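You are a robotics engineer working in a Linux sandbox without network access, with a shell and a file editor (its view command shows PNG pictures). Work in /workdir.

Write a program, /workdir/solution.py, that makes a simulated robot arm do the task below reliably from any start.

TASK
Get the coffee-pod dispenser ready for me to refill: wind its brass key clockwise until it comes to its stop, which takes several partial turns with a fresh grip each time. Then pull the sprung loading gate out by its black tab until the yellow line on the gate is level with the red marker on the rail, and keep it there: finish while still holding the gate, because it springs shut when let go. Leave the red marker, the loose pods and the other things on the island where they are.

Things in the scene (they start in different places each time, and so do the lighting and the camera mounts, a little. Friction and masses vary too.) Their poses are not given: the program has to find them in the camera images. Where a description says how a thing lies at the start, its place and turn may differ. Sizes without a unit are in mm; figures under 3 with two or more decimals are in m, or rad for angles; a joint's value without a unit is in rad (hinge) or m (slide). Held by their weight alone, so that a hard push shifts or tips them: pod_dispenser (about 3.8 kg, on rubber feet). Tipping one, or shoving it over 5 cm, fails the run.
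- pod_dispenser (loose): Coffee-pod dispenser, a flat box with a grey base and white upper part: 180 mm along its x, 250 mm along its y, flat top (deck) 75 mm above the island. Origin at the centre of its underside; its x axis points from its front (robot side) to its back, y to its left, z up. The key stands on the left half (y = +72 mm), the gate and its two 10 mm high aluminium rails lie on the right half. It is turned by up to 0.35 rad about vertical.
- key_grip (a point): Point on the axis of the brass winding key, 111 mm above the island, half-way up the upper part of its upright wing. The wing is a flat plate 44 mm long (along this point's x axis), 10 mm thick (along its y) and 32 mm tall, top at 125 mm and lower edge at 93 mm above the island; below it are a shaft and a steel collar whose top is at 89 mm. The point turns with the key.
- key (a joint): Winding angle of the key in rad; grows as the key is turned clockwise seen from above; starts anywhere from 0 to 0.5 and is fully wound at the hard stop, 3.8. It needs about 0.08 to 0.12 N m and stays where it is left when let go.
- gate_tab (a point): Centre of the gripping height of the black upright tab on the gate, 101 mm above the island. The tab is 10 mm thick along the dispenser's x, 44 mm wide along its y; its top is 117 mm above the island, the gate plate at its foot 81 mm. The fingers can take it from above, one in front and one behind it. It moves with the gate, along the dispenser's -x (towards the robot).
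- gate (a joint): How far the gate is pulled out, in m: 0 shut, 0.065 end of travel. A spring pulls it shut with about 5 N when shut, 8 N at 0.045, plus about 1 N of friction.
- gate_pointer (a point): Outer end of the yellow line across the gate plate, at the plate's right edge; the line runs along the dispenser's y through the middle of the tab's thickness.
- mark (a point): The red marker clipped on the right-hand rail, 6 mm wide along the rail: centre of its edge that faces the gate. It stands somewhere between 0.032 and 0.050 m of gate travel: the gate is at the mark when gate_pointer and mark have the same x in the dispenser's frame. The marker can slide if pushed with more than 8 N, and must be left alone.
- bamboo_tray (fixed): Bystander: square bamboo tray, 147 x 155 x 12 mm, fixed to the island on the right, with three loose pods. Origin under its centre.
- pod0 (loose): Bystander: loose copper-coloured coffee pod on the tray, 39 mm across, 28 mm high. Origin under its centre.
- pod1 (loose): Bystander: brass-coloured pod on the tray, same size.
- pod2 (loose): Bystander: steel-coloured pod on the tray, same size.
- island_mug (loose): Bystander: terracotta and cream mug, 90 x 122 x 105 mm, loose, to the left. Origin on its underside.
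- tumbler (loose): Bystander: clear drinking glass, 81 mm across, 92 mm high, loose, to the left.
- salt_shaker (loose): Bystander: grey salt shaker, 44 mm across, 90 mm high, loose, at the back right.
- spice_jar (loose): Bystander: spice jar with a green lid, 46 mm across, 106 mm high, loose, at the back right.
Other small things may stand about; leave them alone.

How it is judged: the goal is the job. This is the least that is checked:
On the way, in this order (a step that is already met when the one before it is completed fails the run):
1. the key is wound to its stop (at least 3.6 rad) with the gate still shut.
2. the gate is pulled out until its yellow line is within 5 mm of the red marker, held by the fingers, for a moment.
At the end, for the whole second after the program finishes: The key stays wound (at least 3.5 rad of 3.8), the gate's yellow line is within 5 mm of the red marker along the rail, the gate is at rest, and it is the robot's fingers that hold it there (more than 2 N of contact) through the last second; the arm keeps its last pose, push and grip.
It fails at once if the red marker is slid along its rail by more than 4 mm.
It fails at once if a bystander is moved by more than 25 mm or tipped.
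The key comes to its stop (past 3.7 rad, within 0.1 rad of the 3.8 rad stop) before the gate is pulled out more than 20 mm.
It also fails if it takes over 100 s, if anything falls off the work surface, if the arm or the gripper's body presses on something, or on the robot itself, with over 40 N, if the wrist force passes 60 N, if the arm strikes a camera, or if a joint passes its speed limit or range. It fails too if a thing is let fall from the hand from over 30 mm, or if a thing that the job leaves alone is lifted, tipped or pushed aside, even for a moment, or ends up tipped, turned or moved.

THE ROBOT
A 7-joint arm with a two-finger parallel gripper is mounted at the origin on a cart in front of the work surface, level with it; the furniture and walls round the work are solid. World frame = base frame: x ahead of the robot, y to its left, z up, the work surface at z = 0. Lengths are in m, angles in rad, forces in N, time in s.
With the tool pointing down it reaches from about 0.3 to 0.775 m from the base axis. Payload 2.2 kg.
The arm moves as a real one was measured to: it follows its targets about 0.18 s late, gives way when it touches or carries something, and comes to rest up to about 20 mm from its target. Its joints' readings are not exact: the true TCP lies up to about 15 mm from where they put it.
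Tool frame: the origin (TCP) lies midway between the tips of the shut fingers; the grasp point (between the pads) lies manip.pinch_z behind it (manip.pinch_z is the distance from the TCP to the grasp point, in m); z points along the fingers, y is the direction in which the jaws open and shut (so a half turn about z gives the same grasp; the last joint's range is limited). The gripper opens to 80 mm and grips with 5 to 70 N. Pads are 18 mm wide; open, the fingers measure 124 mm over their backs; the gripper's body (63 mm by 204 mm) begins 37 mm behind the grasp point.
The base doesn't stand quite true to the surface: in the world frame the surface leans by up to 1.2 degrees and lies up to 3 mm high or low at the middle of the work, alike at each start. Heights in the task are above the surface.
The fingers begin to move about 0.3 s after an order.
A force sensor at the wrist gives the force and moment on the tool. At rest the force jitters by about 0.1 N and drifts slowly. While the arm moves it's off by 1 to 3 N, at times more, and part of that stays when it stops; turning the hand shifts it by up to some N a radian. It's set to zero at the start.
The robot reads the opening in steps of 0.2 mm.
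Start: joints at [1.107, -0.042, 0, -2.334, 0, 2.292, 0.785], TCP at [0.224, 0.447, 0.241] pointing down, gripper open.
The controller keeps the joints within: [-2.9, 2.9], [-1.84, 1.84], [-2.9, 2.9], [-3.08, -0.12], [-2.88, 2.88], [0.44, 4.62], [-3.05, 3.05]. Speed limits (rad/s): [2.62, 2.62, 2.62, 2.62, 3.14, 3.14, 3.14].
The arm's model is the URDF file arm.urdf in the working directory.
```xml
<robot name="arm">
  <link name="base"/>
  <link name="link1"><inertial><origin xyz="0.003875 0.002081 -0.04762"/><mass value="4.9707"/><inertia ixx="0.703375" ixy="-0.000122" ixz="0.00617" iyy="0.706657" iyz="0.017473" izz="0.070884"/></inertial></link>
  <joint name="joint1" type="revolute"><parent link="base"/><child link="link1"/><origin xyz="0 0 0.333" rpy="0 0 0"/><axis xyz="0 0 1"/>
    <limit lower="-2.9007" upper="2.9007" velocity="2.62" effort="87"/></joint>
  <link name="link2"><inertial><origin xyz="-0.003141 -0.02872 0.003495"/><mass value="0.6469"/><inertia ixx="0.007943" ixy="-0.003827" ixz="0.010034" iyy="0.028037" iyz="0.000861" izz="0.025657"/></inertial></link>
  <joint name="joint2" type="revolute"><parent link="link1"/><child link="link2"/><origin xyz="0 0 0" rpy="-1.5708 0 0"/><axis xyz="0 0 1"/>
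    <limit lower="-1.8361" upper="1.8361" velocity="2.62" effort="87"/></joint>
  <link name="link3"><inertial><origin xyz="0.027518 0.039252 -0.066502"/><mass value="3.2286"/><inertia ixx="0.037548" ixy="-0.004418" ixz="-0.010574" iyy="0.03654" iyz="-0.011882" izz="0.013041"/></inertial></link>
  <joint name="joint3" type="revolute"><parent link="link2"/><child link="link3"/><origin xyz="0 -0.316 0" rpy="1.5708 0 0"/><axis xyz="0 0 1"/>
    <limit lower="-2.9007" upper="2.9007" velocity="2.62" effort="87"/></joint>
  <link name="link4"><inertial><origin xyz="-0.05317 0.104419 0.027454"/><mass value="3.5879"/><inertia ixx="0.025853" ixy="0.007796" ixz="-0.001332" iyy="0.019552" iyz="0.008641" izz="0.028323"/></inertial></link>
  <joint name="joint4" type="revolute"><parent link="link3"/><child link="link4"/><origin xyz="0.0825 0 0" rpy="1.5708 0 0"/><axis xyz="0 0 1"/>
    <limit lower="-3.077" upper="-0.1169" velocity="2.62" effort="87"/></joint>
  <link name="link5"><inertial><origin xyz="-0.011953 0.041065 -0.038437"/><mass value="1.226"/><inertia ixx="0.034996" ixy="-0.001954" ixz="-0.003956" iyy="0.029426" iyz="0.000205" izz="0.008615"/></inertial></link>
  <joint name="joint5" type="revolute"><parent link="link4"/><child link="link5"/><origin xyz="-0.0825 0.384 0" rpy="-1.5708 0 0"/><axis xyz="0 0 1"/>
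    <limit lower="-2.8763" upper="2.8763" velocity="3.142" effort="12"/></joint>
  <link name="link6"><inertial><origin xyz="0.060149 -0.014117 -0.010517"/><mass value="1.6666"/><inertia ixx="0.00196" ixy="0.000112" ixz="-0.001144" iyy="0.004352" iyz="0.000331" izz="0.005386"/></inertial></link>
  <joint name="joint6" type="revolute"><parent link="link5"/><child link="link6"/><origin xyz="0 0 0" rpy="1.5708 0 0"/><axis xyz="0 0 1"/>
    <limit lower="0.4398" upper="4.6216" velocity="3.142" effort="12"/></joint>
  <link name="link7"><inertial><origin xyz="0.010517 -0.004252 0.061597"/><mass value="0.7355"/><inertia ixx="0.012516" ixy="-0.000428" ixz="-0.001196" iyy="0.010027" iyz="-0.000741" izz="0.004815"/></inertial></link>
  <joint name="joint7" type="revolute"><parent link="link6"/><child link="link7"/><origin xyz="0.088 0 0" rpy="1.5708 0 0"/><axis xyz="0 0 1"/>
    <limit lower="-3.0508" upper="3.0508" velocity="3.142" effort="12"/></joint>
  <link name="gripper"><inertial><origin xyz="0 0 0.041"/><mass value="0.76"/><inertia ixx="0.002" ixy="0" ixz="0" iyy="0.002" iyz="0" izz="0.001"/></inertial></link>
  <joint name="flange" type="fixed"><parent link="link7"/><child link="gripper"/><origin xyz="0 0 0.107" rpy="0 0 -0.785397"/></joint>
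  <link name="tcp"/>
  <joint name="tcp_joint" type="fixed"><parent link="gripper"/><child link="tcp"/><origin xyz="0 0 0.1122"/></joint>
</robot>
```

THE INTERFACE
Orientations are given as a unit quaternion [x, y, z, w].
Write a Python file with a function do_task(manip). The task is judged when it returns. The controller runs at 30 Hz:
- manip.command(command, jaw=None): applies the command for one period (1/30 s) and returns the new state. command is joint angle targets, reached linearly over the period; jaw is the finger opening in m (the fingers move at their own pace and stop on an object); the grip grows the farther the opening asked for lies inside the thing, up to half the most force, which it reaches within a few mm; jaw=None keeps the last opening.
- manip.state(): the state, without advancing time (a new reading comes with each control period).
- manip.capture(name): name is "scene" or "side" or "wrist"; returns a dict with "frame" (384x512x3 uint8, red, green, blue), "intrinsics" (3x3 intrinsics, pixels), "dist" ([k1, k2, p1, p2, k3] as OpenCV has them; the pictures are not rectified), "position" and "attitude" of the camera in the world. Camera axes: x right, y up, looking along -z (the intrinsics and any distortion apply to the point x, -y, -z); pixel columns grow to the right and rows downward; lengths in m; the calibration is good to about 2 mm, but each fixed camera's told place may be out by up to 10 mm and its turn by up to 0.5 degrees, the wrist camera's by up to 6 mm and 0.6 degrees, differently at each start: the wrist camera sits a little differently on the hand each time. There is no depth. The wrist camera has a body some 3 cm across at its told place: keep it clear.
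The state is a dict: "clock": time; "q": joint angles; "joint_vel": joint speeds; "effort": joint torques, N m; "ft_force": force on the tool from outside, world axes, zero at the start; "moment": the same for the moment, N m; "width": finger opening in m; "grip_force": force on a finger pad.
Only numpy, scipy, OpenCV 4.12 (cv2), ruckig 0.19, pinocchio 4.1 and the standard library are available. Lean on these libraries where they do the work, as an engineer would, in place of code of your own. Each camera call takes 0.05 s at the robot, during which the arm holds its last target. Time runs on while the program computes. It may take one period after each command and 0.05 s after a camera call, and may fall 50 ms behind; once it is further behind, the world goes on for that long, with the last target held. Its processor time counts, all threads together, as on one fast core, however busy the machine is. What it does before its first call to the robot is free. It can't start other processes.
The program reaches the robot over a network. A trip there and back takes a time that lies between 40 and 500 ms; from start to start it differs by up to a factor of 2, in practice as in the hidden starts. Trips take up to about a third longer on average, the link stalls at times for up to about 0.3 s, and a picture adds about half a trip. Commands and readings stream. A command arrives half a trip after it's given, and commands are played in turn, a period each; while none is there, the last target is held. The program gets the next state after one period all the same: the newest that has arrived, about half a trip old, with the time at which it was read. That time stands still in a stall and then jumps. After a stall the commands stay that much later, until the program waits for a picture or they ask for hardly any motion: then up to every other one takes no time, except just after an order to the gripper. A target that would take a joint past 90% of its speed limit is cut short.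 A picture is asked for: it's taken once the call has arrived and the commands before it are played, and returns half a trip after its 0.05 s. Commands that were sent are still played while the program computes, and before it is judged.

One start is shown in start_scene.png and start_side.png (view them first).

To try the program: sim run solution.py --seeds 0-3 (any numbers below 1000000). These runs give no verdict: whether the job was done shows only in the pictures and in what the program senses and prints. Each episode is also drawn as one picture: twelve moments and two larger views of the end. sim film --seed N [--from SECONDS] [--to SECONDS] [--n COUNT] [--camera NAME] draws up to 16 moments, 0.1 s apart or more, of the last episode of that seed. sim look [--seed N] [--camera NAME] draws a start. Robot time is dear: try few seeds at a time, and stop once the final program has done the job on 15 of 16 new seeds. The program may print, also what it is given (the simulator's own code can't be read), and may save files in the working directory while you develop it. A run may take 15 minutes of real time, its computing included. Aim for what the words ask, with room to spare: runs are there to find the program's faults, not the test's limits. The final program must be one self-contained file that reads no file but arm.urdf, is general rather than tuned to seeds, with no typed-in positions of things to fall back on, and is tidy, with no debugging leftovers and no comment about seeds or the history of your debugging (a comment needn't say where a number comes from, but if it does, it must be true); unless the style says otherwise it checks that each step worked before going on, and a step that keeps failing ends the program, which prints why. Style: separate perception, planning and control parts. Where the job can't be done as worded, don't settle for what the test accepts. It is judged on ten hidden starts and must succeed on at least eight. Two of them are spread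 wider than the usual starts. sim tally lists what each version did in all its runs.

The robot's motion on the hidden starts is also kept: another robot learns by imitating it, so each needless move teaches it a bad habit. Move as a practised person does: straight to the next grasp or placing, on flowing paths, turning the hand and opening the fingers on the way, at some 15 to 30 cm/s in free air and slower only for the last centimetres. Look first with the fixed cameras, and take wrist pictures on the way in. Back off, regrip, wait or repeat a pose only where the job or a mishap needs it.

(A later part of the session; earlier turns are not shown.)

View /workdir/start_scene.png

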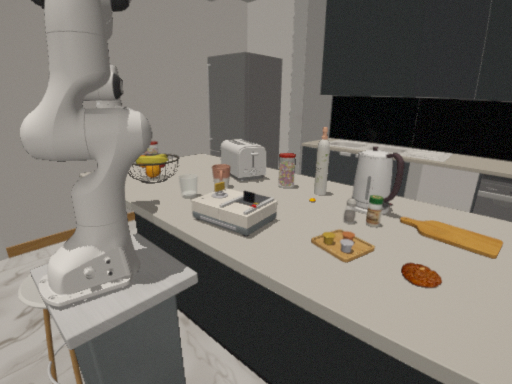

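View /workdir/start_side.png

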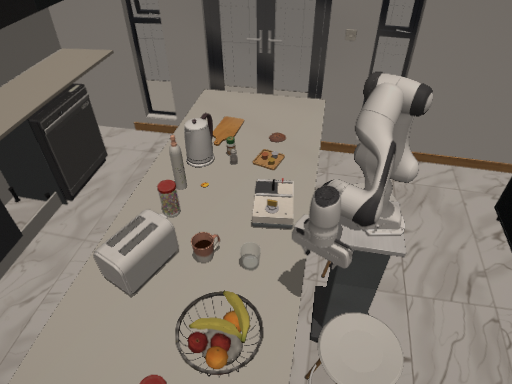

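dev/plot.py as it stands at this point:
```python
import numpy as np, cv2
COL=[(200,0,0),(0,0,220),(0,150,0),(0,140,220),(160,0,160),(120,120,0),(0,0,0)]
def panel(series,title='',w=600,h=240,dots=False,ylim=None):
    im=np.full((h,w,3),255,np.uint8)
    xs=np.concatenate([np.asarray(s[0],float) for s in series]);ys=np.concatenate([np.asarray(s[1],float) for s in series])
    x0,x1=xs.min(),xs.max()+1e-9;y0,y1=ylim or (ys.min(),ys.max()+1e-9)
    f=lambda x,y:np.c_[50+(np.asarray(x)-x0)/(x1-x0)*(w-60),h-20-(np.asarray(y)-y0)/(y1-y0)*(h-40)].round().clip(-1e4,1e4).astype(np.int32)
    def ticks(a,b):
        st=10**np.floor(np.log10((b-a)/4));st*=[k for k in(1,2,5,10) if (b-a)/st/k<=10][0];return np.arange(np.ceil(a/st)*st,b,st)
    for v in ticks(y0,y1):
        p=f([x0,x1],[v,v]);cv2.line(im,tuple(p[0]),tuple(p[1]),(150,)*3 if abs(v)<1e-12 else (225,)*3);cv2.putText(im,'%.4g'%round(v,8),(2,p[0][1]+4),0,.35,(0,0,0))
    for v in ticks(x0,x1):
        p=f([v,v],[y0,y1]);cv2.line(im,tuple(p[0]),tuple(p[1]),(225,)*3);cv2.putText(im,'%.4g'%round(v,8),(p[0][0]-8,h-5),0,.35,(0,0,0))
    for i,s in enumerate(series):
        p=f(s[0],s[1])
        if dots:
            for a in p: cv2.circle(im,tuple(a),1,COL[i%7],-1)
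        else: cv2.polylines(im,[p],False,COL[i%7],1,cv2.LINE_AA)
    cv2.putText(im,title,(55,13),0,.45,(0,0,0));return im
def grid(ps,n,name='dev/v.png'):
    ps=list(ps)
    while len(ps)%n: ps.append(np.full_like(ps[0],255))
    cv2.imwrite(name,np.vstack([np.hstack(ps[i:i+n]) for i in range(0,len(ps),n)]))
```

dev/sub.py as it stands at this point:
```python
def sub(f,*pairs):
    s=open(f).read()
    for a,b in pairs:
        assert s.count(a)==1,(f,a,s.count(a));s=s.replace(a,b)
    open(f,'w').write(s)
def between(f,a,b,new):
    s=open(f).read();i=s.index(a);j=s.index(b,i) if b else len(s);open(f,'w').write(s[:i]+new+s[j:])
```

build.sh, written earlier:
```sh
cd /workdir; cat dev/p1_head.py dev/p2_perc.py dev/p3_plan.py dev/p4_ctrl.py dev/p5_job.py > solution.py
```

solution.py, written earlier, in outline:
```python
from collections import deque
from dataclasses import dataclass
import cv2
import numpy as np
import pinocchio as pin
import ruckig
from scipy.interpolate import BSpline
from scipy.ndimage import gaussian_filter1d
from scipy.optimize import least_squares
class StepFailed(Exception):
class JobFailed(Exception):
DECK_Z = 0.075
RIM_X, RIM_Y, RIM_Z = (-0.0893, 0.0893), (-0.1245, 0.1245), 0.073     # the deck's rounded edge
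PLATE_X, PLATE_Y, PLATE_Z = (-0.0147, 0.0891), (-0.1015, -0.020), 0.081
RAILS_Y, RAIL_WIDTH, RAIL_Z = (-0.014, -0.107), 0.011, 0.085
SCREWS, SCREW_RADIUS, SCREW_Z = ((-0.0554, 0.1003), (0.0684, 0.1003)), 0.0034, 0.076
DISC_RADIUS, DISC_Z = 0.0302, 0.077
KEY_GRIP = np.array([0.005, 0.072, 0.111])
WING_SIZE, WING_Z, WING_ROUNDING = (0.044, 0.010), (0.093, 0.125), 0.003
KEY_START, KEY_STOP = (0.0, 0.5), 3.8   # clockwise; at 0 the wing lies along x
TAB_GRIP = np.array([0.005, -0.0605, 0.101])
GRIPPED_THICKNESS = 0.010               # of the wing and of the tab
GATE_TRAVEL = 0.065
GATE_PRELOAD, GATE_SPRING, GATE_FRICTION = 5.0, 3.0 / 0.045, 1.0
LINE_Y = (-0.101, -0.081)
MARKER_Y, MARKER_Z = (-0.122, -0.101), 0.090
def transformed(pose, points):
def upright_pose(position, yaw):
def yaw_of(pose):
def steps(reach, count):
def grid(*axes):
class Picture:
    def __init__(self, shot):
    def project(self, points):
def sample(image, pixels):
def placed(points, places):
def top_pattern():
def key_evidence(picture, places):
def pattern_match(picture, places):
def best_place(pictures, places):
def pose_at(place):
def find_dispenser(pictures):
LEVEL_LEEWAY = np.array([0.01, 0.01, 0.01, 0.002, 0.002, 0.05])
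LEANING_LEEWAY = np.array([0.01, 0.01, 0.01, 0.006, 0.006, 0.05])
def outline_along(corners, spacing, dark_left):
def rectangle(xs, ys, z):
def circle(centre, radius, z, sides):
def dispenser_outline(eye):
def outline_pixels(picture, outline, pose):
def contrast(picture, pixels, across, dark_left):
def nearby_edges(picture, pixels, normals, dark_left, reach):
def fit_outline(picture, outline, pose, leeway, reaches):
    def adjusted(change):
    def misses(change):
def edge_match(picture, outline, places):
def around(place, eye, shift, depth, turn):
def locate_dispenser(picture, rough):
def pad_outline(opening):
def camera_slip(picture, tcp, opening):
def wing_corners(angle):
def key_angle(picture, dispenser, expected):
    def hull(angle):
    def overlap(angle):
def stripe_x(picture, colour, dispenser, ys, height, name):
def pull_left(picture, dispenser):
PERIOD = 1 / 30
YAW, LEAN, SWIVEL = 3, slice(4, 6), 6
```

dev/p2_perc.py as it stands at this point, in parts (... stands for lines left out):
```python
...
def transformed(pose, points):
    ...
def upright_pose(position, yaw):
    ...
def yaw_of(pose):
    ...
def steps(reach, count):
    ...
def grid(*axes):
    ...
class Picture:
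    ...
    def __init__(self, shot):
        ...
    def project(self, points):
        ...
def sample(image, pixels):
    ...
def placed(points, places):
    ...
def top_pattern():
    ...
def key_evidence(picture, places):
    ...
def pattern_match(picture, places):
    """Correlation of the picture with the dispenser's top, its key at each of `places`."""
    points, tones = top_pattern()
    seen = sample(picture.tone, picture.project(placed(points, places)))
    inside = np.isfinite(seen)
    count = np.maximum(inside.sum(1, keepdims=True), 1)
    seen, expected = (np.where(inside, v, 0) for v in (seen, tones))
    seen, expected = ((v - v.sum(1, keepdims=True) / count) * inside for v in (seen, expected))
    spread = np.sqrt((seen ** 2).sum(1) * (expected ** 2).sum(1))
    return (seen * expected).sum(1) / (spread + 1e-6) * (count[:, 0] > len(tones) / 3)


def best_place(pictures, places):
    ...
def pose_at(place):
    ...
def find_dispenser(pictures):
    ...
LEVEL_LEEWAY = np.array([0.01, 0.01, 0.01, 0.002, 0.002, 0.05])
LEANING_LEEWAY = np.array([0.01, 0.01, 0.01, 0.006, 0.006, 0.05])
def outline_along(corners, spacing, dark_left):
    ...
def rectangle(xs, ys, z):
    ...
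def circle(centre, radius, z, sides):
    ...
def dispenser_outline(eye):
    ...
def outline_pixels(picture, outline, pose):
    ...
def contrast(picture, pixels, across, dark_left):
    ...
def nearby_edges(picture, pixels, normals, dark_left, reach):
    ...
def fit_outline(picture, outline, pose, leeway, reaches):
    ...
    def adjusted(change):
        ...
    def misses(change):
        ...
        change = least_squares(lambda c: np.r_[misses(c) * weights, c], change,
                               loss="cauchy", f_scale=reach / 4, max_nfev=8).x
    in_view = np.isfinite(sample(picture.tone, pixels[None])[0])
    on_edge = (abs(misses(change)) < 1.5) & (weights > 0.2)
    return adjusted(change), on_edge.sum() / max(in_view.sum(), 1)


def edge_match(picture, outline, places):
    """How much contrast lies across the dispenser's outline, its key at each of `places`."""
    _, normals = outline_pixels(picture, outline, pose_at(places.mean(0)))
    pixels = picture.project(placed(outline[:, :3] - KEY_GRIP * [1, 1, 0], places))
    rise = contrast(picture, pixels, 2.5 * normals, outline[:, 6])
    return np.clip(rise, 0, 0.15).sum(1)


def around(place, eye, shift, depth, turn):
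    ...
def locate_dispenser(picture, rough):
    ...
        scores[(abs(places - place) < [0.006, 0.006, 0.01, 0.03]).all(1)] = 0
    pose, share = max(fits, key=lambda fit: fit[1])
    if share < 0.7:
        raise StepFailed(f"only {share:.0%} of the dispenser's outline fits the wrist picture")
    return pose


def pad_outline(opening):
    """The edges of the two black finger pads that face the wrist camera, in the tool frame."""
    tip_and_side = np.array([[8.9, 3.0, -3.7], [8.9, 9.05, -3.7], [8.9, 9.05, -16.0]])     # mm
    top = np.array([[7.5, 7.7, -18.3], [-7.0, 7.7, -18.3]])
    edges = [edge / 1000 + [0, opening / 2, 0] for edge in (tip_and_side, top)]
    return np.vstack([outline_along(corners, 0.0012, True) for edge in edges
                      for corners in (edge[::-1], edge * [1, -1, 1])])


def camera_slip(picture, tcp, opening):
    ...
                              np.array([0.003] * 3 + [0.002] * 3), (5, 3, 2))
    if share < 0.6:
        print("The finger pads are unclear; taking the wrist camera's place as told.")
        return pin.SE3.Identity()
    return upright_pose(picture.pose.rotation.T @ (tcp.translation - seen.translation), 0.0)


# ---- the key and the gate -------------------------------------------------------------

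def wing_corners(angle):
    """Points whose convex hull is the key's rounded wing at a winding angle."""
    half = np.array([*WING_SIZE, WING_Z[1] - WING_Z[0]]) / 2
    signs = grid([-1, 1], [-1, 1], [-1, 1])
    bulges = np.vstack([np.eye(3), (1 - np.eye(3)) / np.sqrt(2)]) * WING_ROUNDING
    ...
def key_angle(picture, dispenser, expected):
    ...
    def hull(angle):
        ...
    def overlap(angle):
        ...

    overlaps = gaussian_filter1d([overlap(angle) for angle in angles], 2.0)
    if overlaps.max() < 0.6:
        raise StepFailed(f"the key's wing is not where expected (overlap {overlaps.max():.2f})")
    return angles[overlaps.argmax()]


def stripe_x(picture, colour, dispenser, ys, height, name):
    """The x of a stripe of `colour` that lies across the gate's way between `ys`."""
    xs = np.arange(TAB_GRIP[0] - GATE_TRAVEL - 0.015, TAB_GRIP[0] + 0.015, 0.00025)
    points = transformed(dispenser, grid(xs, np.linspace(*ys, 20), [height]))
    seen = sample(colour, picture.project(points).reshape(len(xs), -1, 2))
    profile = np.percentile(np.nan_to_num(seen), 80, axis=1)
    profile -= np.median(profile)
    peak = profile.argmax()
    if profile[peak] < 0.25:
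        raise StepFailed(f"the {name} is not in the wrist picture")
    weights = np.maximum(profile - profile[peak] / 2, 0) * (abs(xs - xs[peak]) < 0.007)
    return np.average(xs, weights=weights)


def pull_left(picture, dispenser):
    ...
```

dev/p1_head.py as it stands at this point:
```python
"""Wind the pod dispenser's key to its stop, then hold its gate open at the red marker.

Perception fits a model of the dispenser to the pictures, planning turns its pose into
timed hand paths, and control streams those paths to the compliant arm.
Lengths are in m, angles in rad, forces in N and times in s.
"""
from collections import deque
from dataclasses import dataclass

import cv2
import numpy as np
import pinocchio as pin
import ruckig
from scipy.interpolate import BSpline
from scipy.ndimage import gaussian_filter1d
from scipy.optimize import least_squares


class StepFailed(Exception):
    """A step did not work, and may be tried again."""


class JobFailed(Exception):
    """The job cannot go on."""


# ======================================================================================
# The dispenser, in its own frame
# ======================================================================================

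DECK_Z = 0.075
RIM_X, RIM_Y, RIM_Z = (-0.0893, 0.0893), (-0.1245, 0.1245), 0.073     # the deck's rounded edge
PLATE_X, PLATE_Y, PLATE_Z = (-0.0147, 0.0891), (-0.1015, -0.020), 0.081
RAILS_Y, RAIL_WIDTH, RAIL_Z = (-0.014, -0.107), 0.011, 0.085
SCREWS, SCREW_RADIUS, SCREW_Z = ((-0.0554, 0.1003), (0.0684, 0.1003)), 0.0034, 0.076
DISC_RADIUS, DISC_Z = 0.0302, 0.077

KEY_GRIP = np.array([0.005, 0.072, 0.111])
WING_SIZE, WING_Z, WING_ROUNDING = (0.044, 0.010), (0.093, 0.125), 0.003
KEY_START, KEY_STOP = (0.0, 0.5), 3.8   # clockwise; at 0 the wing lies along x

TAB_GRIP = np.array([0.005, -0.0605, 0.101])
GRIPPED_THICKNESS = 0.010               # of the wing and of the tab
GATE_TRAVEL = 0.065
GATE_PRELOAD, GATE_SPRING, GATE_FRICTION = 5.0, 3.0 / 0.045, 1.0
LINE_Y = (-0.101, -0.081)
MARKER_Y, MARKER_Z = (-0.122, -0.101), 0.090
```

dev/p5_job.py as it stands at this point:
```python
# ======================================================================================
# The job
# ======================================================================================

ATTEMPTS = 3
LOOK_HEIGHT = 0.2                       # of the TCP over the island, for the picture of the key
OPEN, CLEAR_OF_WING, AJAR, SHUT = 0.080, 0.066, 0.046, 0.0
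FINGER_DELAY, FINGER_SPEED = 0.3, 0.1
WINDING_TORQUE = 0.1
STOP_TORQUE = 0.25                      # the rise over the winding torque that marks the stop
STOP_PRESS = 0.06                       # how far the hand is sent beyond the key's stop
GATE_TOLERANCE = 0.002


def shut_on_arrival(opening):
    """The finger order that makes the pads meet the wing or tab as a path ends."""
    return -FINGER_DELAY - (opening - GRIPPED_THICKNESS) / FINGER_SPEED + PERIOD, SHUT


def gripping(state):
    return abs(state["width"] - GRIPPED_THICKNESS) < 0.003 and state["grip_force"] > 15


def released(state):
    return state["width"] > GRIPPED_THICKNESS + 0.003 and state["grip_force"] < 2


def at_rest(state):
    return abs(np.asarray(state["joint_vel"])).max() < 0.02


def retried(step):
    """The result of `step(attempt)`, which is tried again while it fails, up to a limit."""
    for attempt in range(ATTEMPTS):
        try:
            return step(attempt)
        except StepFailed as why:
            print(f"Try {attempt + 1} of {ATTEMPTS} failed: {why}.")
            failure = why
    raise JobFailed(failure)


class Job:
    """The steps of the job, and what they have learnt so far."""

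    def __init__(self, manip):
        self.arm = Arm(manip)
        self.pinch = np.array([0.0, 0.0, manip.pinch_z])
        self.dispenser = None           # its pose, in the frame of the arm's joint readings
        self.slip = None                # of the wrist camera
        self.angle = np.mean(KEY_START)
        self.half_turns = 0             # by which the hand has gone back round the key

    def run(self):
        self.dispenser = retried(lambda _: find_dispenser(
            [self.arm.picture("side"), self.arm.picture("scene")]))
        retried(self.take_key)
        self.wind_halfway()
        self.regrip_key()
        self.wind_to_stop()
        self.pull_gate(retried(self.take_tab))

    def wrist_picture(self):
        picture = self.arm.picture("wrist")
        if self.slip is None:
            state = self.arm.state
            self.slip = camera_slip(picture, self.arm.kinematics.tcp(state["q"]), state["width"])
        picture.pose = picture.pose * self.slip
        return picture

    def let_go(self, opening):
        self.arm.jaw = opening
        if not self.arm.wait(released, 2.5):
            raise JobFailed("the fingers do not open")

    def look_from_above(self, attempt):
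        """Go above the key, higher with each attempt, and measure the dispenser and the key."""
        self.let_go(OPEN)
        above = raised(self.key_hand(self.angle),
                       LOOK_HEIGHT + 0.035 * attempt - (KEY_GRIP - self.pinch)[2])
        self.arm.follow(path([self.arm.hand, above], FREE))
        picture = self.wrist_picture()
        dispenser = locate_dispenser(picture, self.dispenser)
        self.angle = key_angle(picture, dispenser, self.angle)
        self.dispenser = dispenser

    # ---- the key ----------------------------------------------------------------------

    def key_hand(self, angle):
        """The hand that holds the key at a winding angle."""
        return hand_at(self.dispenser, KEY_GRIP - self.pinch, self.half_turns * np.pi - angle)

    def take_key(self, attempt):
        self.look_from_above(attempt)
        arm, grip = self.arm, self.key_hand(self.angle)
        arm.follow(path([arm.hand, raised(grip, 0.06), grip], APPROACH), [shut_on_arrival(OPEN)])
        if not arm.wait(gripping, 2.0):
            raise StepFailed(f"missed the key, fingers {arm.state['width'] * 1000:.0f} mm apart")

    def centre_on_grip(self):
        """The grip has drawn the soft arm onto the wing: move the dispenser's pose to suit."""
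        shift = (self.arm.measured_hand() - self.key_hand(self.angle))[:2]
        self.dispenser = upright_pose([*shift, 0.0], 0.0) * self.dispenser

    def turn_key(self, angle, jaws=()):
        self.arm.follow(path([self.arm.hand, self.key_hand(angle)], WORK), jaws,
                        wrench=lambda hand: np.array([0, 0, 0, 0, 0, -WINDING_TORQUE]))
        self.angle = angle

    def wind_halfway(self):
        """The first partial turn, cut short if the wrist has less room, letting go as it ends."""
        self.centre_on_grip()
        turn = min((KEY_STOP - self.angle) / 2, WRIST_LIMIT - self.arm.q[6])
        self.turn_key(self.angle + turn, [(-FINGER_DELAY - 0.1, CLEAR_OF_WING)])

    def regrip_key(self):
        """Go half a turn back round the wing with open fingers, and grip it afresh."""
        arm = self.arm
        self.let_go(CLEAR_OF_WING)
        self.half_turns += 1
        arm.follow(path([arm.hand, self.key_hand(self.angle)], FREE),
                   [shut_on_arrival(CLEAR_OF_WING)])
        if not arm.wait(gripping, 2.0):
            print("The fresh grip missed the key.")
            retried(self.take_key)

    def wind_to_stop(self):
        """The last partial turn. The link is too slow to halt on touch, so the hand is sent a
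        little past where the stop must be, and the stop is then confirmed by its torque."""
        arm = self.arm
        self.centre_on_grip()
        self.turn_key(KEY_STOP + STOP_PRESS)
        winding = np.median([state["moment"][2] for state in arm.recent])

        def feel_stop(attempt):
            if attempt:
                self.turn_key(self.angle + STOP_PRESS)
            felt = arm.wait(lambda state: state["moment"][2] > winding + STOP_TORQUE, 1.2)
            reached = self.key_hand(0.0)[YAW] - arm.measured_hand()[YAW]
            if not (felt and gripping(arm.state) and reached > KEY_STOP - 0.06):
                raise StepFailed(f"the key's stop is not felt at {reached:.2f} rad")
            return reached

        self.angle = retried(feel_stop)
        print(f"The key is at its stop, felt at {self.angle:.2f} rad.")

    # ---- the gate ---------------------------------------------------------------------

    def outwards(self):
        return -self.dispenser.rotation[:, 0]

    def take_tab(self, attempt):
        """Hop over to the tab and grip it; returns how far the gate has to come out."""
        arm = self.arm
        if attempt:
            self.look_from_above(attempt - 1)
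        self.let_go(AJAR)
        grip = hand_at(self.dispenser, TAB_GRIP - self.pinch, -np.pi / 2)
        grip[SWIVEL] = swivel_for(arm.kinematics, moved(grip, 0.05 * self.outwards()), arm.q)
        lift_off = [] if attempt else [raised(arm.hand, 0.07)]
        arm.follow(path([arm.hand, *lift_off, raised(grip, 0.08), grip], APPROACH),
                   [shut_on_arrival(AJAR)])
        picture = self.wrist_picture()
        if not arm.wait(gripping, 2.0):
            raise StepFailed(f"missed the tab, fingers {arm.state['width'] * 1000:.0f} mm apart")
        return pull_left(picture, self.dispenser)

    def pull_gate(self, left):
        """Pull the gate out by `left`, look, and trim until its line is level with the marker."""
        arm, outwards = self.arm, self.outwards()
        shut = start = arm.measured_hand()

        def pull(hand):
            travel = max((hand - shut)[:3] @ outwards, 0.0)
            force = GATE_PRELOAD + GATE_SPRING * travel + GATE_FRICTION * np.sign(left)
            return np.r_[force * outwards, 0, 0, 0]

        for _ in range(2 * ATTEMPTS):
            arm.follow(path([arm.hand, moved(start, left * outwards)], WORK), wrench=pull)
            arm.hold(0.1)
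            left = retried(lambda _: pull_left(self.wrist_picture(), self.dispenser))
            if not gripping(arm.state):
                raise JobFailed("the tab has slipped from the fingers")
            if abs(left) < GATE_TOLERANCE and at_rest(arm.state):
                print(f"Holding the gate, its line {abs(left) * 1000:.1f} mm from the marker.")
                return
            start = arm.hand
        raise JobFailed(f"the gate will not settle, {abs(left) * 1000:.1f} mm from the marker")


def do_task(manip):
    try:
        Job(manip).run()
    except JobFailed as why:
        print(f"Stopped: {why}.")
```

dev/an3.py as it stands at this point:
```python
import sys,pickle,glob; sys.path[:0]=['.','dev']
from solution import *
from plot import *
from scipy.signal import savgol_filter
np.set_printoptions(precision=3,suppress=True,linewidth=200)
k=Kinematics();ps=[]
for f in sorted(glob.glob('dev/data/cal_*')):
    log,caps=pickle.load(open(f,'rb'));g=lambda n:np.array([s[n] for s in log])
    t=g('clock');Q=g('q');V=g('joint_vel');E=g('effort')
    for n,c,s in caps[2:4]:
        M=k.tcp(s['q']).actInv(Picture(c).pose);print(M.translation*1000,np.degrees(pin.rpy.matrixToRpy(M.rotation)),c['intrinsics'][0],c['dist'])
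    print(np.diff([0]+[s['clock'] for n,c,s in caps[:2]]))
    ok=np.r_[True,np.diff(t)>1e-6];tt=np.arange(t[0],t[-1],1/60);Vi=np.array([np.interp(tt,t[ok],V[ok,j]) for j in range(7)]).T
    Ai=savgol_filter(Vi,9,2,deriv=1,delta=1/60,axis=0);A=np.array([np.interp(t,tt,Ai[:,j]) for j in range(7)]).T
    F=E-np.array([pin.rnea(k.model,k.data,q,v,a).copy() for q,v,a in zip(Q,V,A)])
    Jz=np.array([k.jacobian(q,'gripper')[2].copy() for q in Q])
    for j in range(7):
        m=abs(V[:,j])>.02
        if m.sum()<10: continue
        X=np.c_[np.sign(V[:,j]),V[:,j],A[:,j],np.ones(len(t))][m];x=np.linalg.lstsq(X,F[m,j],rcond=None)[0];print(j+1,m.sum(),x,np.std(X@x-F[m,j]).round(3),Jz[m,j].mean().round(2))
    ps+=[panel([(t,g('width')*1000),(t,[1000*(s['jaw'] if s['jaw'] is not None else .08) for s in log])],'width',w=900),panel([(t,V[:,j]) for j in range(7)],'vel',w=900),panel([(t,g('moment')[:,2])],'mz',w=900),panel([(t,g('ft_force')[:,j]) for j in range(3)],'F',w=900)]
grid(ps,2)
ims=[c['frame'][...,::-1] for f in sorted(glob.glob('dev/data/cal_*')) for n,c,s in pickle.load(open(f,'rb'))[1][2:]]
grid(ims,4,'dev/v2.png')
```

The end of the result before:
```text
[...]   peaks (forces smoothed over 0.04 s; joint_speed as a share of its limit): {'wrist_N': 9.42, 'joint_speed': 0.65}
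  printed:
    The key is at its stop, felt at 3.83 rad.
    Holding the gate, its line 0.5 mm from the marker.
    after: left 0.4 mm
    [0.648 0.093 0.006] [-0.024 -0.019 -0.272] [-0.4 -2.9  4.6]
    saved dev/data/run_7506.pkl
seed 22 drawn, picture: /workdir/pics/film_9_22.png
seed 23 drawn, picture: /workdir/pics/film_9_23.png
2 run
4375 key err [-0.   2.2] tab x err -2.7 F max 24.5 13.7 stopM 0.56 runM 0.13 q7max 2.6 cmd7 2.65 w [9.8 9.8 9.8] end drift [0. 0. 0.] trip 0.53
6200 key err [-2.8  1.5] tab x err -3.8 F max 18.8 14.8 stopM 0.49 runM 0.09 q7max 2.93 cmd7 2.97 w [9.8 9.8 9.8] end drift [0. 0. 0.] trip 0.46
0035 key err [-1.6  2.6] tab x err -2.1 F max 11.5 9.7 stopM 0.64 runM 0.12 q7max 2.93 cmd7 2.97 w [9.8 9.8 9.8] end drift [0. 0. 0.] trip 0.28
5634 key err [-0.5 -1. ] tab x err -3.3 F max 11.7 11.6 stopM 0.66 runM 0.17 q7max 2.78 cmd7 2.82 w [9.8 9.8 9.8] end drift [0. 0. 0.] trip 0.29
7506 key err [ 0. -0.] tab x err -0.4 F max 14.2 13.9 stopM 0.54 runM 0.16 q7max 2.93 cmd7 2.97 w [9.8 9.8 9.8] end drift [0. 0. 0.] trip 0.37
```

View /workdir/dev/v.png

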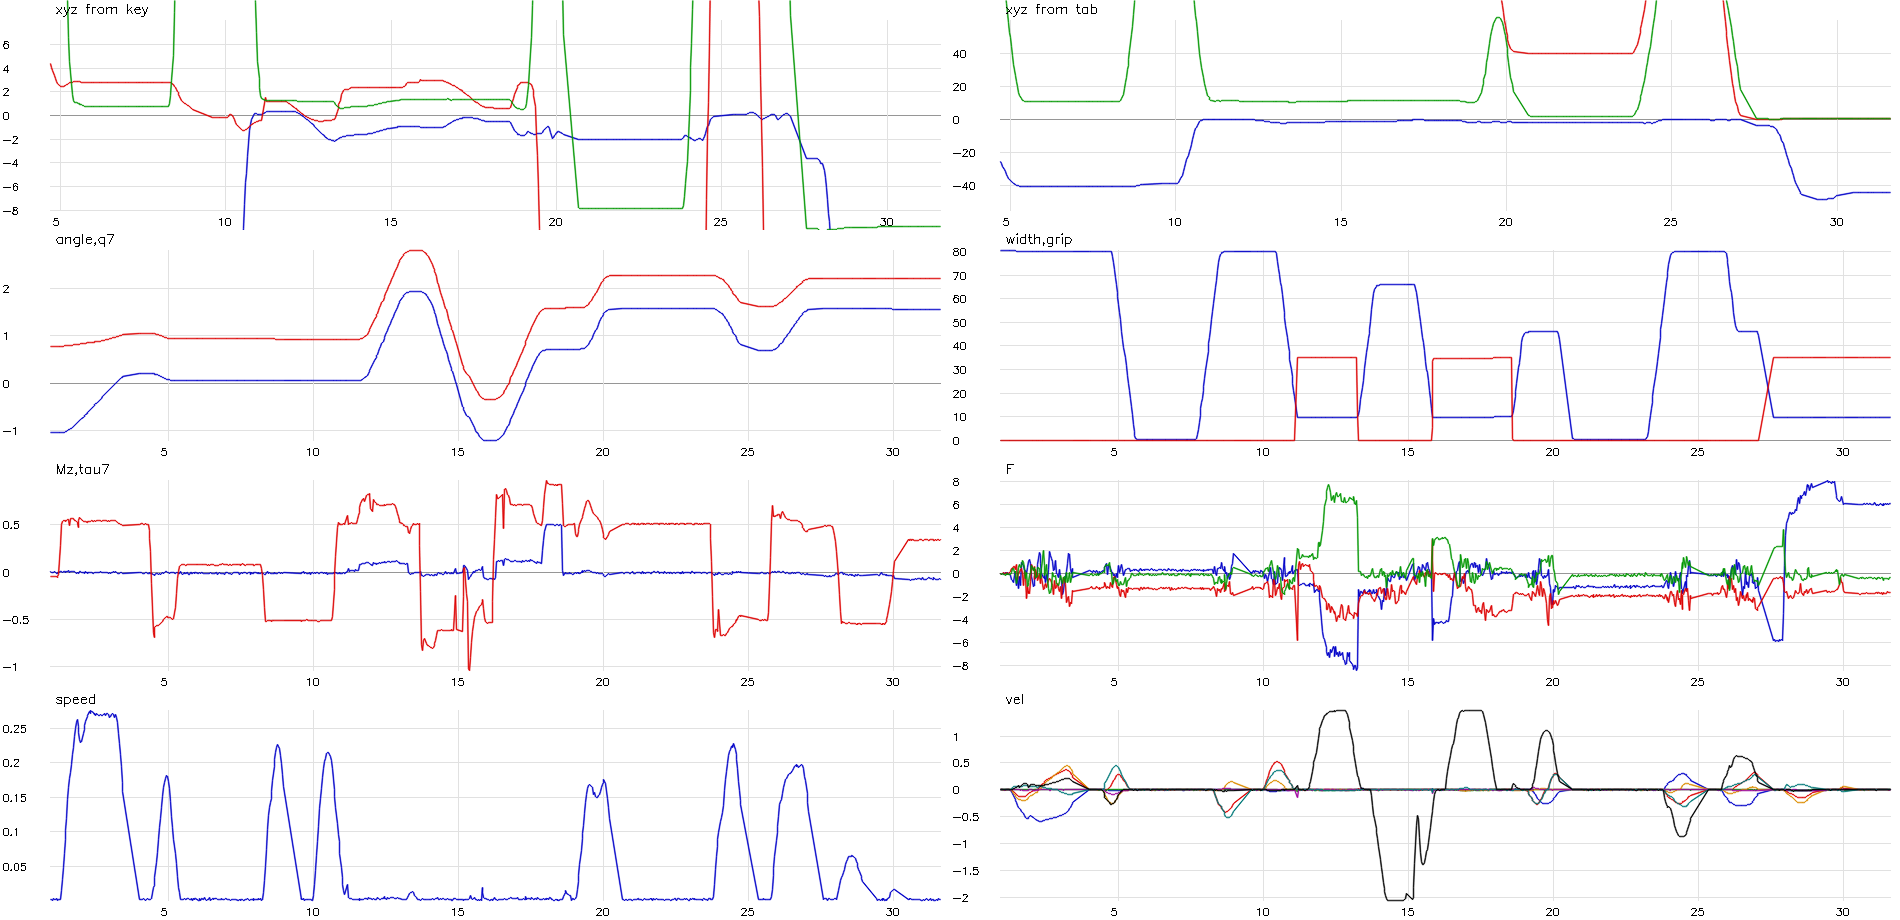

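```bash
cd /workdir; cat > dev/margins.py <<'E'
import sys,pickle,glob,os; sys.path[:0]=['.','dev']
import solution as S
from solution import *
np.set_printoptions(precision=1,suppress=True,linewidth=200)
k=Kinematics();rng=np.random.default_rng(1);fo=S.fit_outline;sh=[]
def fo2(*a):
    r=fo(*a);sh.append(r[1]);return r
S.fit_outline=fo2
def degrade(c):
    f=c['frame'].astype(float);g=rng.choice([.45,.6,1.5,2.0])*rng.uniform(.88,1.12,3)
    return dict(c,frame=np.clip(f*g+rng.normal(0,2.5,f.shape),0,255).astype('u1'))
for f in sorted(glob.glob('dev/data/run_*')+glob.glob('dev/data/fault_*')+glob.glob('dev/data/cal_2*'),key=os.path.getmtime):
    log,caps=pickle.load(open(f,'rb'));fx=[Picture(c) for n,c,s in caps[:2]];d=find_dispenser(fx);sc=best_place(fx,np.r_[d.act(KEY_GRIP*[1,1,0]),yaw_of(d)][None])[1]
    n,c,s=caps[2];p=Picture(c);T=k.tcp(s['q']);mm=T.actInv(p.pose).translation*1e3-[74.825,11.11,-92.866];sh.clear();sl=camera_slip(p,T,s['width']);p.pose=p.pose*sl;e=locate_dispenser(p,d);a=key_angle(p,e,.25)
    print(f[-8:-4],'fixed %.2f'%sc,'rough err',(d.act(KEY_GRIP)-e.act(KEY_GRIP))*1e3,'%.3f'%(yaw_of(d)-yaw_of(e)),'mount',mm,'shares %.2f %.2f'%(sh[0],max(sh[2::2])),'ang %.2f'%a,end=' | ')
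    errs=[];fails=[];gate=[]
    gi=[i for i,(n,c2,s2) in enumerate(caps) if n=='wrist' and 'cal' not in f and i>=len(caps)-3]
    for j in range(16):
        try:
            d2=find_dispenser([Picture(degrade(c2)) for n,c2,s2 in caps[:2]]);assert np.linalg.norm(d2.translation-d.translation)<.025,'coarse'
            p=Picture(degrade(c));p.pose=p.pose*camera_slip(p,T,s['width'])
            e2=locate_dispenser(p,upright_pose(e.translation+rng.uniform(-1,1,3)*[.035,.035,.015],yaw_of(e)+rng.uniform(-.1,.1)))
            errs.append(np.r_[abs(e2.act(KEY_GRIP)-e.act(KEY_GRIP)).max()*1e3,abs(key_angle(p,e2,.25)-a)*100])
            for i in gi:
                a1,a2=Picture(caps[i][1]),Picture(degrade(caps[i][1]));a1.pose=a2.pose=a1.pose*sl;gate.append(abs(pull_left(a1,e)-pull_left(a2,e2))*1e3)
        except (StepFailed,AssertionError) as x: fails.append(str(x)[:40])
    print(np.max(errs,0),round(max(gate or [0]),1),fails)
    if 'run' in f: print('    plan-meas at end',((k.hand_pose(log[-1]['plan'])-k.hand_pose(log[-1]['q']))[:3]@e.rotation)*1e3)
E
python3 dev/margins.py
```

```text
2577 fixed 0.62 rough err [-2.9  1.8 -3.4] -0.044 mount [-0.2 -0.3  0. ] shares 1.02 0.98 ang 0.33 | [0.3 1. ] 0 []
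4375 fixed 0.82 rough err [-17.3   0.3  -3.6] 0.018 mount [-0.  -0.4 -0.2] shares 1.00 0.99 ang 0.18 | [0.2 1. ] 0.2 []
    plan-meas at end [ 0.5 -0.5 -0.1]
6200 fixed 0.62 rough err [-18.3   5.3  -2.4] -0.023 mount [-0.3 -0.3 -0.1] shares 1.00 0.96 ang 0.05 | [0.4 1. ] 0.9 ["only 33% of the dispenser's outline fits"]
    plan-meas at end [ 0.3 -1.1 -0.5]
0035 fixed 0.56 rough err [ 2.8  9.9 -4.3] -0.043 mount [-0.1 -0.1 -0.2] shares 1.00 0.98 ang 0.10 | [0.2 1. ] 0.2 []
    plan-meas at end [ 0.8 -0.7 -0.7]
4884 fixed 0.64 rough err [-20.3   6.   -3.9] 0.053 mount [-0.2 -0.4 -0.1] shares 1.00 0.98 ang 0.06 | [0.7 0. ] 0.6 []
5634 fixed 0.70 rough err [-22.9   8.6  -4.8] -0.003 mount [-0.1 -0.4 -0. ] shares 1.00 0.98 ang 0.24 | [1.7 1. ] 1.2 ["only 56% of the dispenser's outline fits", "only 33% of the dispenser's outline fits", "only 56% of the dispenser's outline fits"]
    plan-meas at end [ 0.2 -0.9 -0.2]
7506 fixed 0.66 rough err [-12.2  19.2  -4.3] 0.010 mount [-0.2 -0.1 -0. ] shares 1.00 0.91 ang 0.32 | [0.2 1. ] 0.3 []
    plan-meas at end [ 1.1 -0.8 -0.6]
```

```bash
cd /workdir; cat > dev/margins2.py <<'E'
exec(open('dev/margins.py').read().split('for f in sorted')[0])
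from plot import grid as pg
last=[]
def fo3(*a):
    r=fo(*a);last.append(r);return r
S.fit_outline=fo3;ims=[];N=0;bad=0
for f in sorted(glob.glob('dev/data/run_*')+glob.glob('dev/data/fault_*')+glob.glob('dev/data/cal_2*'),key=os.path.getmtime):
    log,caps=pickle.load(open(f,'rb'));d=find_dispenser([Picture(c) for n,c,s in caps[:2]])
    n,c,s=caps[2];p=Picture(c);e=locate_dispenser(p,d)
    for g in(.45,1,1,1.5,2):
      for j in range(14):
        c2=dict(c,frame=np.clip(c['frame']*g+rng.normal(0,2,c['frame'].shape)*(g!=1),0,255).astype('u1'));p=Picture(c2);last.clear();N+=1
        dx=rng.uniform(-1,1,4)*[.035,.035,.015,.1]
        try:
            e2=locate_dispenser(p,upright_pose(e.translation+dx[:3],yaw_of(e)+dx[3]))
            if abs(e2.act(KEY_GRIP)-e.act(KEY_GRIP)).max()>.002: print('ACCEPTED BAD',f[-8:-4],g,(e2.act(KEY_GRIP)-e.act(KEY_GRIP))*1e3)
        except StepFailed:
            b=max(last[1::2],key=lambda r:r[1]);bad+=1;print(f[-8:-4],g,dx*1e3,'%.2f'%b[1],(b[0].act(KEY_GRIP)-e.act(KEY_GRIP))*1e3)
print(bad,N)
E
python3 dev/margins2.py
```

```text
2577 2 [-25.9  12.3   5.9  98.3] 0.58 [-13.3  11.4 -24.7]
4375 0.45 [-25.7  -9.   10.1  19.4] 0.33 [-14.1   6.6 -17.3]
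4375 1 [-16.4  12.1   8.3  11.4] 0.51 [-17.7   2.3 -24.5]
4375 2 [ 18.2  -4.6  11.  -26.2] 0.50 [ 74.1 -15.4 -17.1]
4375 2 [  8.9 -33.6  12.7 -54. ] 0.52 [ 57.3 -28.3  25.4]
4375 2 [20.  21.9 -7.8  3.3] 0.51 [ 72.4 -15.4 -20.1]
4375 2 [-1.  33.1  7.4  3.1] 0.29 [-47.9 100.9  -8.6]
4375 2 [-17.8  23.3   7.8 -58.4] 0.22 [-67.2  50.4  18. ]
4375 2 [  9.3 -14.3   0.5 -15.3] 0.52 [ 70.2 -38.3 -27.6]
4375 2 [-33.3 -32.2 -12.1 -85.9] 0.39 [-80.2 -34.9 -38. ]
4375 2 [ 10.3  17.9  13.1 -77.3] 0.50 [ 54.4 -32.1  20. ]
4375 2 [31.7 26.7 12.5 58.1] 0.50 [73.1 -6.9  7.9]
4375 2 [-27.6   7.7 -15.   72.6] 0.28 [-72.5  67.9 -29.8]
4375 2 [-14.3  34.   -9.2  43.2] 0.27 [-62.5  88.  -25.7]
4375 2 [ 8.7 26.1 -9.  32.9] 0.37 [-46.4  82.5 -28.4]
4375 2 [ 16.9  25.5 -13.7 -36.8] 0.56 [ 67.3 -18.5 -31.5]
4375 2 [-34.7 -31.5 -13.9   3.8] 0.40 [-84.5 -19.7 -25.6]
6200 2 [ -3.1   4.2  15.  -95.2] 0.29 [ 43.6 -61.   -5.5]
6200 2 [ -9.4 -20.6  12.2  65.6] 0.31 [ 44.1 -59.3   0.5]
6200 2 [ -6.8 -12.5 -14.   14.4] 0.30 [ 52.2 -63.9  -9.4]
6200 2 [-31.7  18.9  13.   42.1] 0.44 [-103.8   27.   -10.4]
6200 2 [  2.9  27.9  -3.7 -12.6] 0.44 [ 64.5  79.2 -24.7]
6200 2 [-22.2  31.7  -3.4  10.8] 0.46 [-75.1  16.9 -18.3]
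6200 2 [-20.2 -13.9   5.5 -60.8] 0.28 [ 35.2 -70.3   5. ]
6200 2 [ 30.8 -27.4  -1.4 -80. ] 0.47 [ 75.5 -24.   26.8]
6200 2 [-1.7 26.  12.4 43.8] 0.39 [ 40.   94.6 -12. ]
6200 2 [-30.1 -27.5   2.1 -55.4] 0.32 [-104.2  -98.4  -29.4]
6200 2 [-18.6 -19.4   9.9  29.4] 0.23 [-75.5 -67.2  -5.4]
6200 2 [ 16.1 -22.7  12.1 -88. ] 0.33 [ 58.4 -65.3 -12.2]
6200 2 [33.  31.7 10.  86.4] 0.36 [ 74.3 -25.1  -6. ]
6200 2 [-10.4  23.6  -4.3  66.6] 0.36 [-78.7  -8.  -24.6]
0035 2 [-5.8 -6.6 -6.6 82.3] 0.64 [-13.   12.7 -25.1]
0035 2 [-10.7   4.2   2.7  73.7] 0.62 [-12.4  -5.9 -22.9]
0035 2 [-32.   -2.5   8.4  68.7] 0.50 [-19.1  -2.7 -13. ]
0035 2 [24.5 -0.9  6.4 62.7] 0.57 [-6.1 -4.8  1.4]
0035 2 [  8.9  20.   -1.4 -33.6] 0.67 [ -3.    6.2 -14.2]
4884 2 [17.4  9.2 10.8 60.6] 0.44 [ 61.5  74.8 -13.9]
5634 0.45 [ 20.4 -27.8   9.8   7.6] 0.33 [-12.9   1.  -20.6]
5634 0.45 [-32.6 -32.4   6.1   9.1] 0.33 [-18.   -4.5   0.8]
5634 1 [32.1  0.8 11.3  9.6] 0.32 [-18.   -4.5   0.6]
5634 1.5 [  5.9 -33.4 -15.  -55.2] 0.56 [-18.5   4.3 -24.3]
5634 1.5 [ 9.4 19.7 11.4 32.4] 0.31 [-29.7  -6.1   1.5]
5634 2 [-16.3  35.   -5.  -41.7] 0.39 [-79.5  -2.5 -25.2]
5634 2 [ -1.2 -22.3   8.7 -36.5] 0.39 [-52.1 -10.   18. ]
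5634 2 [  5.2  10.4 -10.4   2.7] 0.56 [ 55.4  12.8 -17.6]
5634 2 [ 28.9  19.8   4.9 -59.2] 0.61 [ 66.9  10.  -16.3]
5634 2 [-18.  -19.3   0.2 -56.9] 0.41 [-44.7 -11.   25. ]
5634 2 [ 26.9 -22.4  -4.8  94.4] 0.55 [ 55.8  12.5 -16.6]
5634 2 [-29.8 -32.4 -14.7 -46. ] 0.42 [-80.5 -18.7 -34.5]
5634 2 [-6.8  3.2 -1.9 20.3] 0.40 [-71.8  -8.   -2.2]
5634 2 [  1.2  -8.8 -13.3 -88.4] 0.39 [-39.6  -9.9 -16.4]
5634 2 [ 34.2 -30.2   0.4  73.9] 0.60 [ 55.9  16.7 -22. ]
5634 2 [21.7 -5.6  6.9 77.7] 0.55 [ 55.8  10.  -17.5]
5634 2 [-16.2  17.    7.  -40.1] 0.42 [-47.2 -10.9  22.3]
5634 2 [-7.8 -1.9  1.5 30.5] 0.42 [-44.7 -11.1  25. ]
5634 2 [24.  -8.8 14.3 77.3] 0.56 [ 57.4  11.6 -12.6]
7506 2 [-23.6 -11.3   3.   90.3] 0.60 [ -8.7   7.3 -18.3]
7506 2 [ -1.9 -23.4 -10.9 -41. ] 0.32 [-22.   10.4 -20.8]
7506 2 [-20.3  -2.3 -10.8 -44.8] 0.33 [-17.5   8.  -28. ]
7506 2 [-14.3  -7.2  11.3 -12.3] 0.39 [-17.7   3.9   0. ]
7506 2 [-19.7  -5.3  -6.7  30.3] 0.61 [ -8.8   7.4 -18.1]
7506 2 [16.2  3.9 -4.5 45.4] 0.62 [-13.6   9.2 -19.4]
7506 2 [-34.7 -27.7 -14.9 -89.3] 0.28 [-26.7  27.9 -38.5]
63 490
```

```bash
cd /workdir; python3 - <<'E'
import sys;sys.path.insert(0,'dev')
from sub import *
f='dev/p2_perc.py'
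between(f,'def edge_match','def pad_outline','''def camera_slip_marker():
''')
between(f,'def camera_slip_marker','def pad_outline','')
between(f,'# ---- the key and the gate','def stripe_x','''# ---- the key, and the dispenser round it ----------------------------------------------

def wing_silhouette(picture, dispenser, angle):
    """Mask of the pixels that the key's rounded wing covers at a winding angle."""
    signs = grid([-1, 1], [-1, 1], [-1, 1])
    bulges = np.vstack([np.eye(3), (1 - np.eye(3)) / np.sqrt(2)]) * WING_ROUNDING
    corners = (signs[:, None] * (WING_SIZE / 2 - WING_ROUNDING + bulges)).reshape(-1, 3)
    pixels = picture.project(transformed(dispenser * upright_pose(WING_CENTRE, -angle), corners))
    hull = cv2.convexHull((pixels * 16).astype(np.int32))
    return cv2.fillConvexPoly(np.zeros(picture.tone.shape, np.uint8), hull, 1, shift=4)


def find_wing(picture, rough, angle):
    """Mask and middle of the brass patch that is most like the wing in size and place."""
    yellowness = cv2.GaussianBlur(picture.yellowness, (0, 0), 1.0)
    brass = (yellowness > np.median(yellowness) + 0.22).astype(np.uint8)
    count, labels, boxes, middles = cv2.connectedComponentsWithStats(brass)
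    if count < 2:
        raise StepFailed("the wrist picture shows no brass key")
    area = max(wing_silhouette(picture, rough, angle).sum(), 1)
    unlike = (np.linalg.norm(middles - picture.project(rough.act(WING_CENTRE)), axis=1) / 50
              + abs(np.log(boxes[:, cv2.CC_STAT_AREA] / area)))
    best = 1 + unlike[1:].argmin()
    return (labels == best).astype(np.uint8), middles[best]


def places_behind(picture, wing_middle, rough):
    """Places near `rough` that put the wing on the line of sight through its middle pixel."""
    eye = picture.pose.translation
    sight = picture.pose.rotation @ np.linalg.solve(picture.intrinsics, np.r_[wing_middle, 1])
    heights = rough.act(WING_CENTRE)[2] + steps(0.024, 13)
    feet = eye + np.outer((heights - eye[2]) / sight[2], sight) - [0, 0, WING_CENTRE[2]]
    offsets = grid(steps(0.004, 5), steps(0.004, 5), [0.0], yaw_of(rough) + steps(0.14, 15))
    return (np.c_[feet, np.zeros(len(feet))][:, None] + offsets).reshape(-1, 4)


def edge_match(picture, outline, places):
    """How much contrast lies across the dispenser's outline at each of `places`."""
    _, normals = outline_pixels(picture, outline, pose_at(places.mean(0)))
    pixels = picture.project(placed(outline[:, :3] - KEY_GRIP * [1, 1, 0], places))
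    rise = contrast(picture, pixels, 2.5 * normals, outline[:, 6])
    return np.clip(rise, 0, 0.15).sum(1)


def fit_dispenser(picture, places):
    """Pose of the dispenser, its outline fitted from the likeliest of `places`."""
    outline = dispenser_outline(pose_at(places.mean(0)).actInv(picture.pose.translation))
    scores = edge_match(picture, outline[::3], places)
    fits = []
    for _ in range(3):
        place = places[scores.argmax()]
        pose, _ = fit_outline(picture, outline, pose_at(place), LEVEL_LEEWAY, (6, 4))
        fits.append(fit_outline(picture, outline, pose, LEANING_LEEWAY, (4, 3, 2)))
        if fits[-1][1] > 0.85:
            break
        scores[(abs(places - place) < [0.01, 0.01, 0.01, 0.03]).all(1)] = 0
    pose, share = max(fits, key=lambda fit: fit[1])
    if share < 0.65:
        raise StepFailed(f"only {share:.0%} of the dispenser's outline fits the wrist picture")
    return pose


def key_angle(picture, dispenser, wing, expected):
    """The winding angle, near the one expected, at which the model best covers the wing."""
    def overlap(angle):
        model = wing_silhouette(picture, dispenser, angle)
        return np.count_nonzero(model & wing) / np.count_nonzero(model | wing)

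    angles = expected + steps(0.6, 81)
    overlaps = gaussian_filter1d([overlap(angle) for angle in angles], 1.5)
    if overlaps.max() < 0.6:
        raise StepFailed(f"the key's wing does not fit its model (overlap {overlaps.max():.2f})")
    return angles[overlaps.argmax()]


def locate_dispenser(picture, rough, rough_angle):
    """Exact pose of the dispenser and angle of its key, from a wrist picture above the key."""
    wing, middle = find_wing(picture, rough, rough_angle)
    dispenser = fit_dispenser(picture, places_behind(picture, middle, rough))
    return dispenser, key_angle(picture, dispenser, wing, rough_angle)


# ---- the gate -------------------------------------------------------------------------

''')
sub('dev/p1_head.py',("WING_SIZE, WING_Z, WING_ROUNDING = (0.044, 0.010), (0.093, 0.125), 0.003","WING_CENTRE = np.array([*KEY_GRIP[:2], 0.109])\nWING_SIZE, WING_ROUNDING = np.array([0.044, 0.010, 0.032]), 0.003"))
sub('dev/p5_job.py',("""        picture = self.wrist_picture()
        dispenser = locate_dispenser(picture, self.dispenser)
        self.angle = key_angle(picture, dispenser, self.angle)
        self.dispenser = dispenser
""","""        picture = self.wrist_picture()
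        self.dispenser, self.angle = locate_dispenser(picture, self.dispenser, self.angle)
"""))
sub(f,("""    inside = np.isfinite(seen)
    count = np.maximum(inside.sum(1, keepdims=True), 1)
    seen, expected = (np.where(inside, v, 0) for v in (seen, tones))
    seen, expected = ((v - v.sum(1, keepdims=True) / count) * inside for v in (seen, expected))
    spread = np.sqrt((seen ** 2).sum(1) * (expected ** 2).sum(1))
    return (seen * expected).sum(1) / (spread + 1e-6) * (count[:, 0] > len(tones) / 3)
""","""    seen, tones = seen - seen.mean(1, keepdims=True), tones - tones.mean()
    spread = np.linalg.norm(seen, axis=1) * np.linalg.norm(tones)
    return np.nan_to_num(seen @ tones / (spread + 1e-6))
"""))
E
sh dev/build.sh
cat > dev/margins2.py <<'E'
exec(open('dev/margins.py').read().split('for f in sorted')[0])
import time
last=[]
def fo3(*a):
    r=fo(*a);last.append(r);return r
S.fit_outline=fo3;N=0;bad=0;gf=S.gaussian_filter1d;ov=[]
def gf2(*a):
    r=gf(*a);ov.append(r.max());return r
S.gaussian_filter1d=gf2
for f in sorted(glob.glob('dev/data/run_*')+glob.glob('dev/data/fault_*')+glob.glob('dev/data/cal_*'),key=os.path.getmtime):
    log,caps=pickle.load(open(f,'rb'));d=find_dispenser([Picture(c) for n,c,s in caps[:2]])
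    n,c,s=caps[2];p=Picture(c);t=time.process_time();e,a=locate_dispenser(p,d,.25);print(f,'%.2f share %.2f overlap %.2f t %.2f'%(a,last[-1][1],ov[-1],time.process_time()-t),(find_wing(p,d,.25)[1]-p.project(e.act(WING_CENTRE))))
    for g in(.45,1,1,1.5,2):
      for j in range(12):
        c2=dict(c,frame=np.clip(c['frame']*g*(rng.uniform(.88,1.12,3) if g!=1 else 1)+rng.normal(0,2,c['frame'].shape)*(g!=1),0,255).astype('u1'));p=Picture(c2);last.clear();N+=1
        dx=rng.uniform(-1,1,4)*[.04,.04,.015,.1]
        try:
            e2,a2=locate_dispenser(p,upright_pose(e.translation+dx[:3],yaw_of(e)+dx[3]),.25)
            if abs(e2.act(KEY_GRIP)-e.act(KEY_GRIP)).max()>.002 or abs(a2-a)>.05: print('ACCEPTED BAD',f[-8:-4],g,(e2.act(KEY_GRIP)-e.act(KEY_GRIP))*1e3,a2-a)
        except StepFailed as x:
            bad+=1;b=max(last[1::2],key=lambda r:r[1]);print('  ',f[-8:-4],g,dx*1e3,x,(b[0].act(KEY_GRIP)-e.act(KEY_GRIP))*1e3)
print(bad,N)
E
OMP_NUM_THREADS=1 OPENBLAS_NUM_THREADS=1 python3 dev/margins2.py
```

```text
dev/data/cal_0035.pkl 0.10 share 0.99 overlap 0.88 t 0.07 [-0.6  1.1]
dev/data/cal_2577.pkl 0.34 share 0.98 overlap 0.79 t 0.07 [-1.5  2.2]
   2577 0.45 [ 2.7 25.1  2.6 -1.1] the key's wing does not fit its model (overlap 0.55) [-0.1  0.  -0. ]
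   2577 0.45 [-9.  28.1  3.8 89.3] the key's wing does not fit its model (overlap 0.48) [-0.   0.1 -0.1]
   2577 0.45 [-25.1 -34.7   3.8  24. ] the key's wing does not fit its model (overlap 0.28) [-0.  0.  0.]
   2577 0.45 [  1.8 -20.7  12.3 -51.3] the key's wing does not fit its model (overlap 0.31) [-0.  0. -0.]
dev/data/run_4375.pkl 0.20 share 0.98 overlap 0.72 t 0.08 [-1.4  6.5]
   4375 0.45 [-29.9 -11.9   3.  -91.3] the key's wing does not fit its model (overlap 0.54) [-0.   0.1  0. ]
   4375 0.45 [-34.4 -18.7  13.4 -13.2] the key's wing does not fit its model (overlap 0.39) [-0. -0. -0.]
   4375 0.45 [-6.8 -7.3  5.8 25.2] the key's wing does not fit its model (overlap 0.55) [-0.  0.  0.]
   4375 0.45 [ 19.2 -16.9   0.6 -56.7] the key's wing does not fit its model (overlap 0.46) [-0.   0.  -0.1]
   4375 0.45 [-13.2  18.3   6.5  31.4] the key's wing does not fit its model (overlap 0.57) [-0.   0.  -0.1]
   4375 0.45 [  9.5  12.1 -15.  -72.2] the key's wing does not fit its model (overlap 0.46) [ 0.  0. -0.]
dev/data/run_6200.pkl 0.05 share 0.96 overlap 0.89 t 0.06 [-0.9  1.6]
dev/data/run_0035.pkl 0.10 share 0.98 overlap 0.88 t 0.07 [-0.6  0.9]
dev/data/fault_4884.pkl 0.07 share 0.98 overlap 0.88 t 0.07 [-1.1  1.3]
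dev/data/run_5634.pkl 0.25 share 0.99 overlap 0.87 t 0.07 [-0.2  1.6]
dev/data/run_7506.pkl 0.32 share 0.90 overlap 0.87 t 0.07 [-0.8  1.4]
10 480
```

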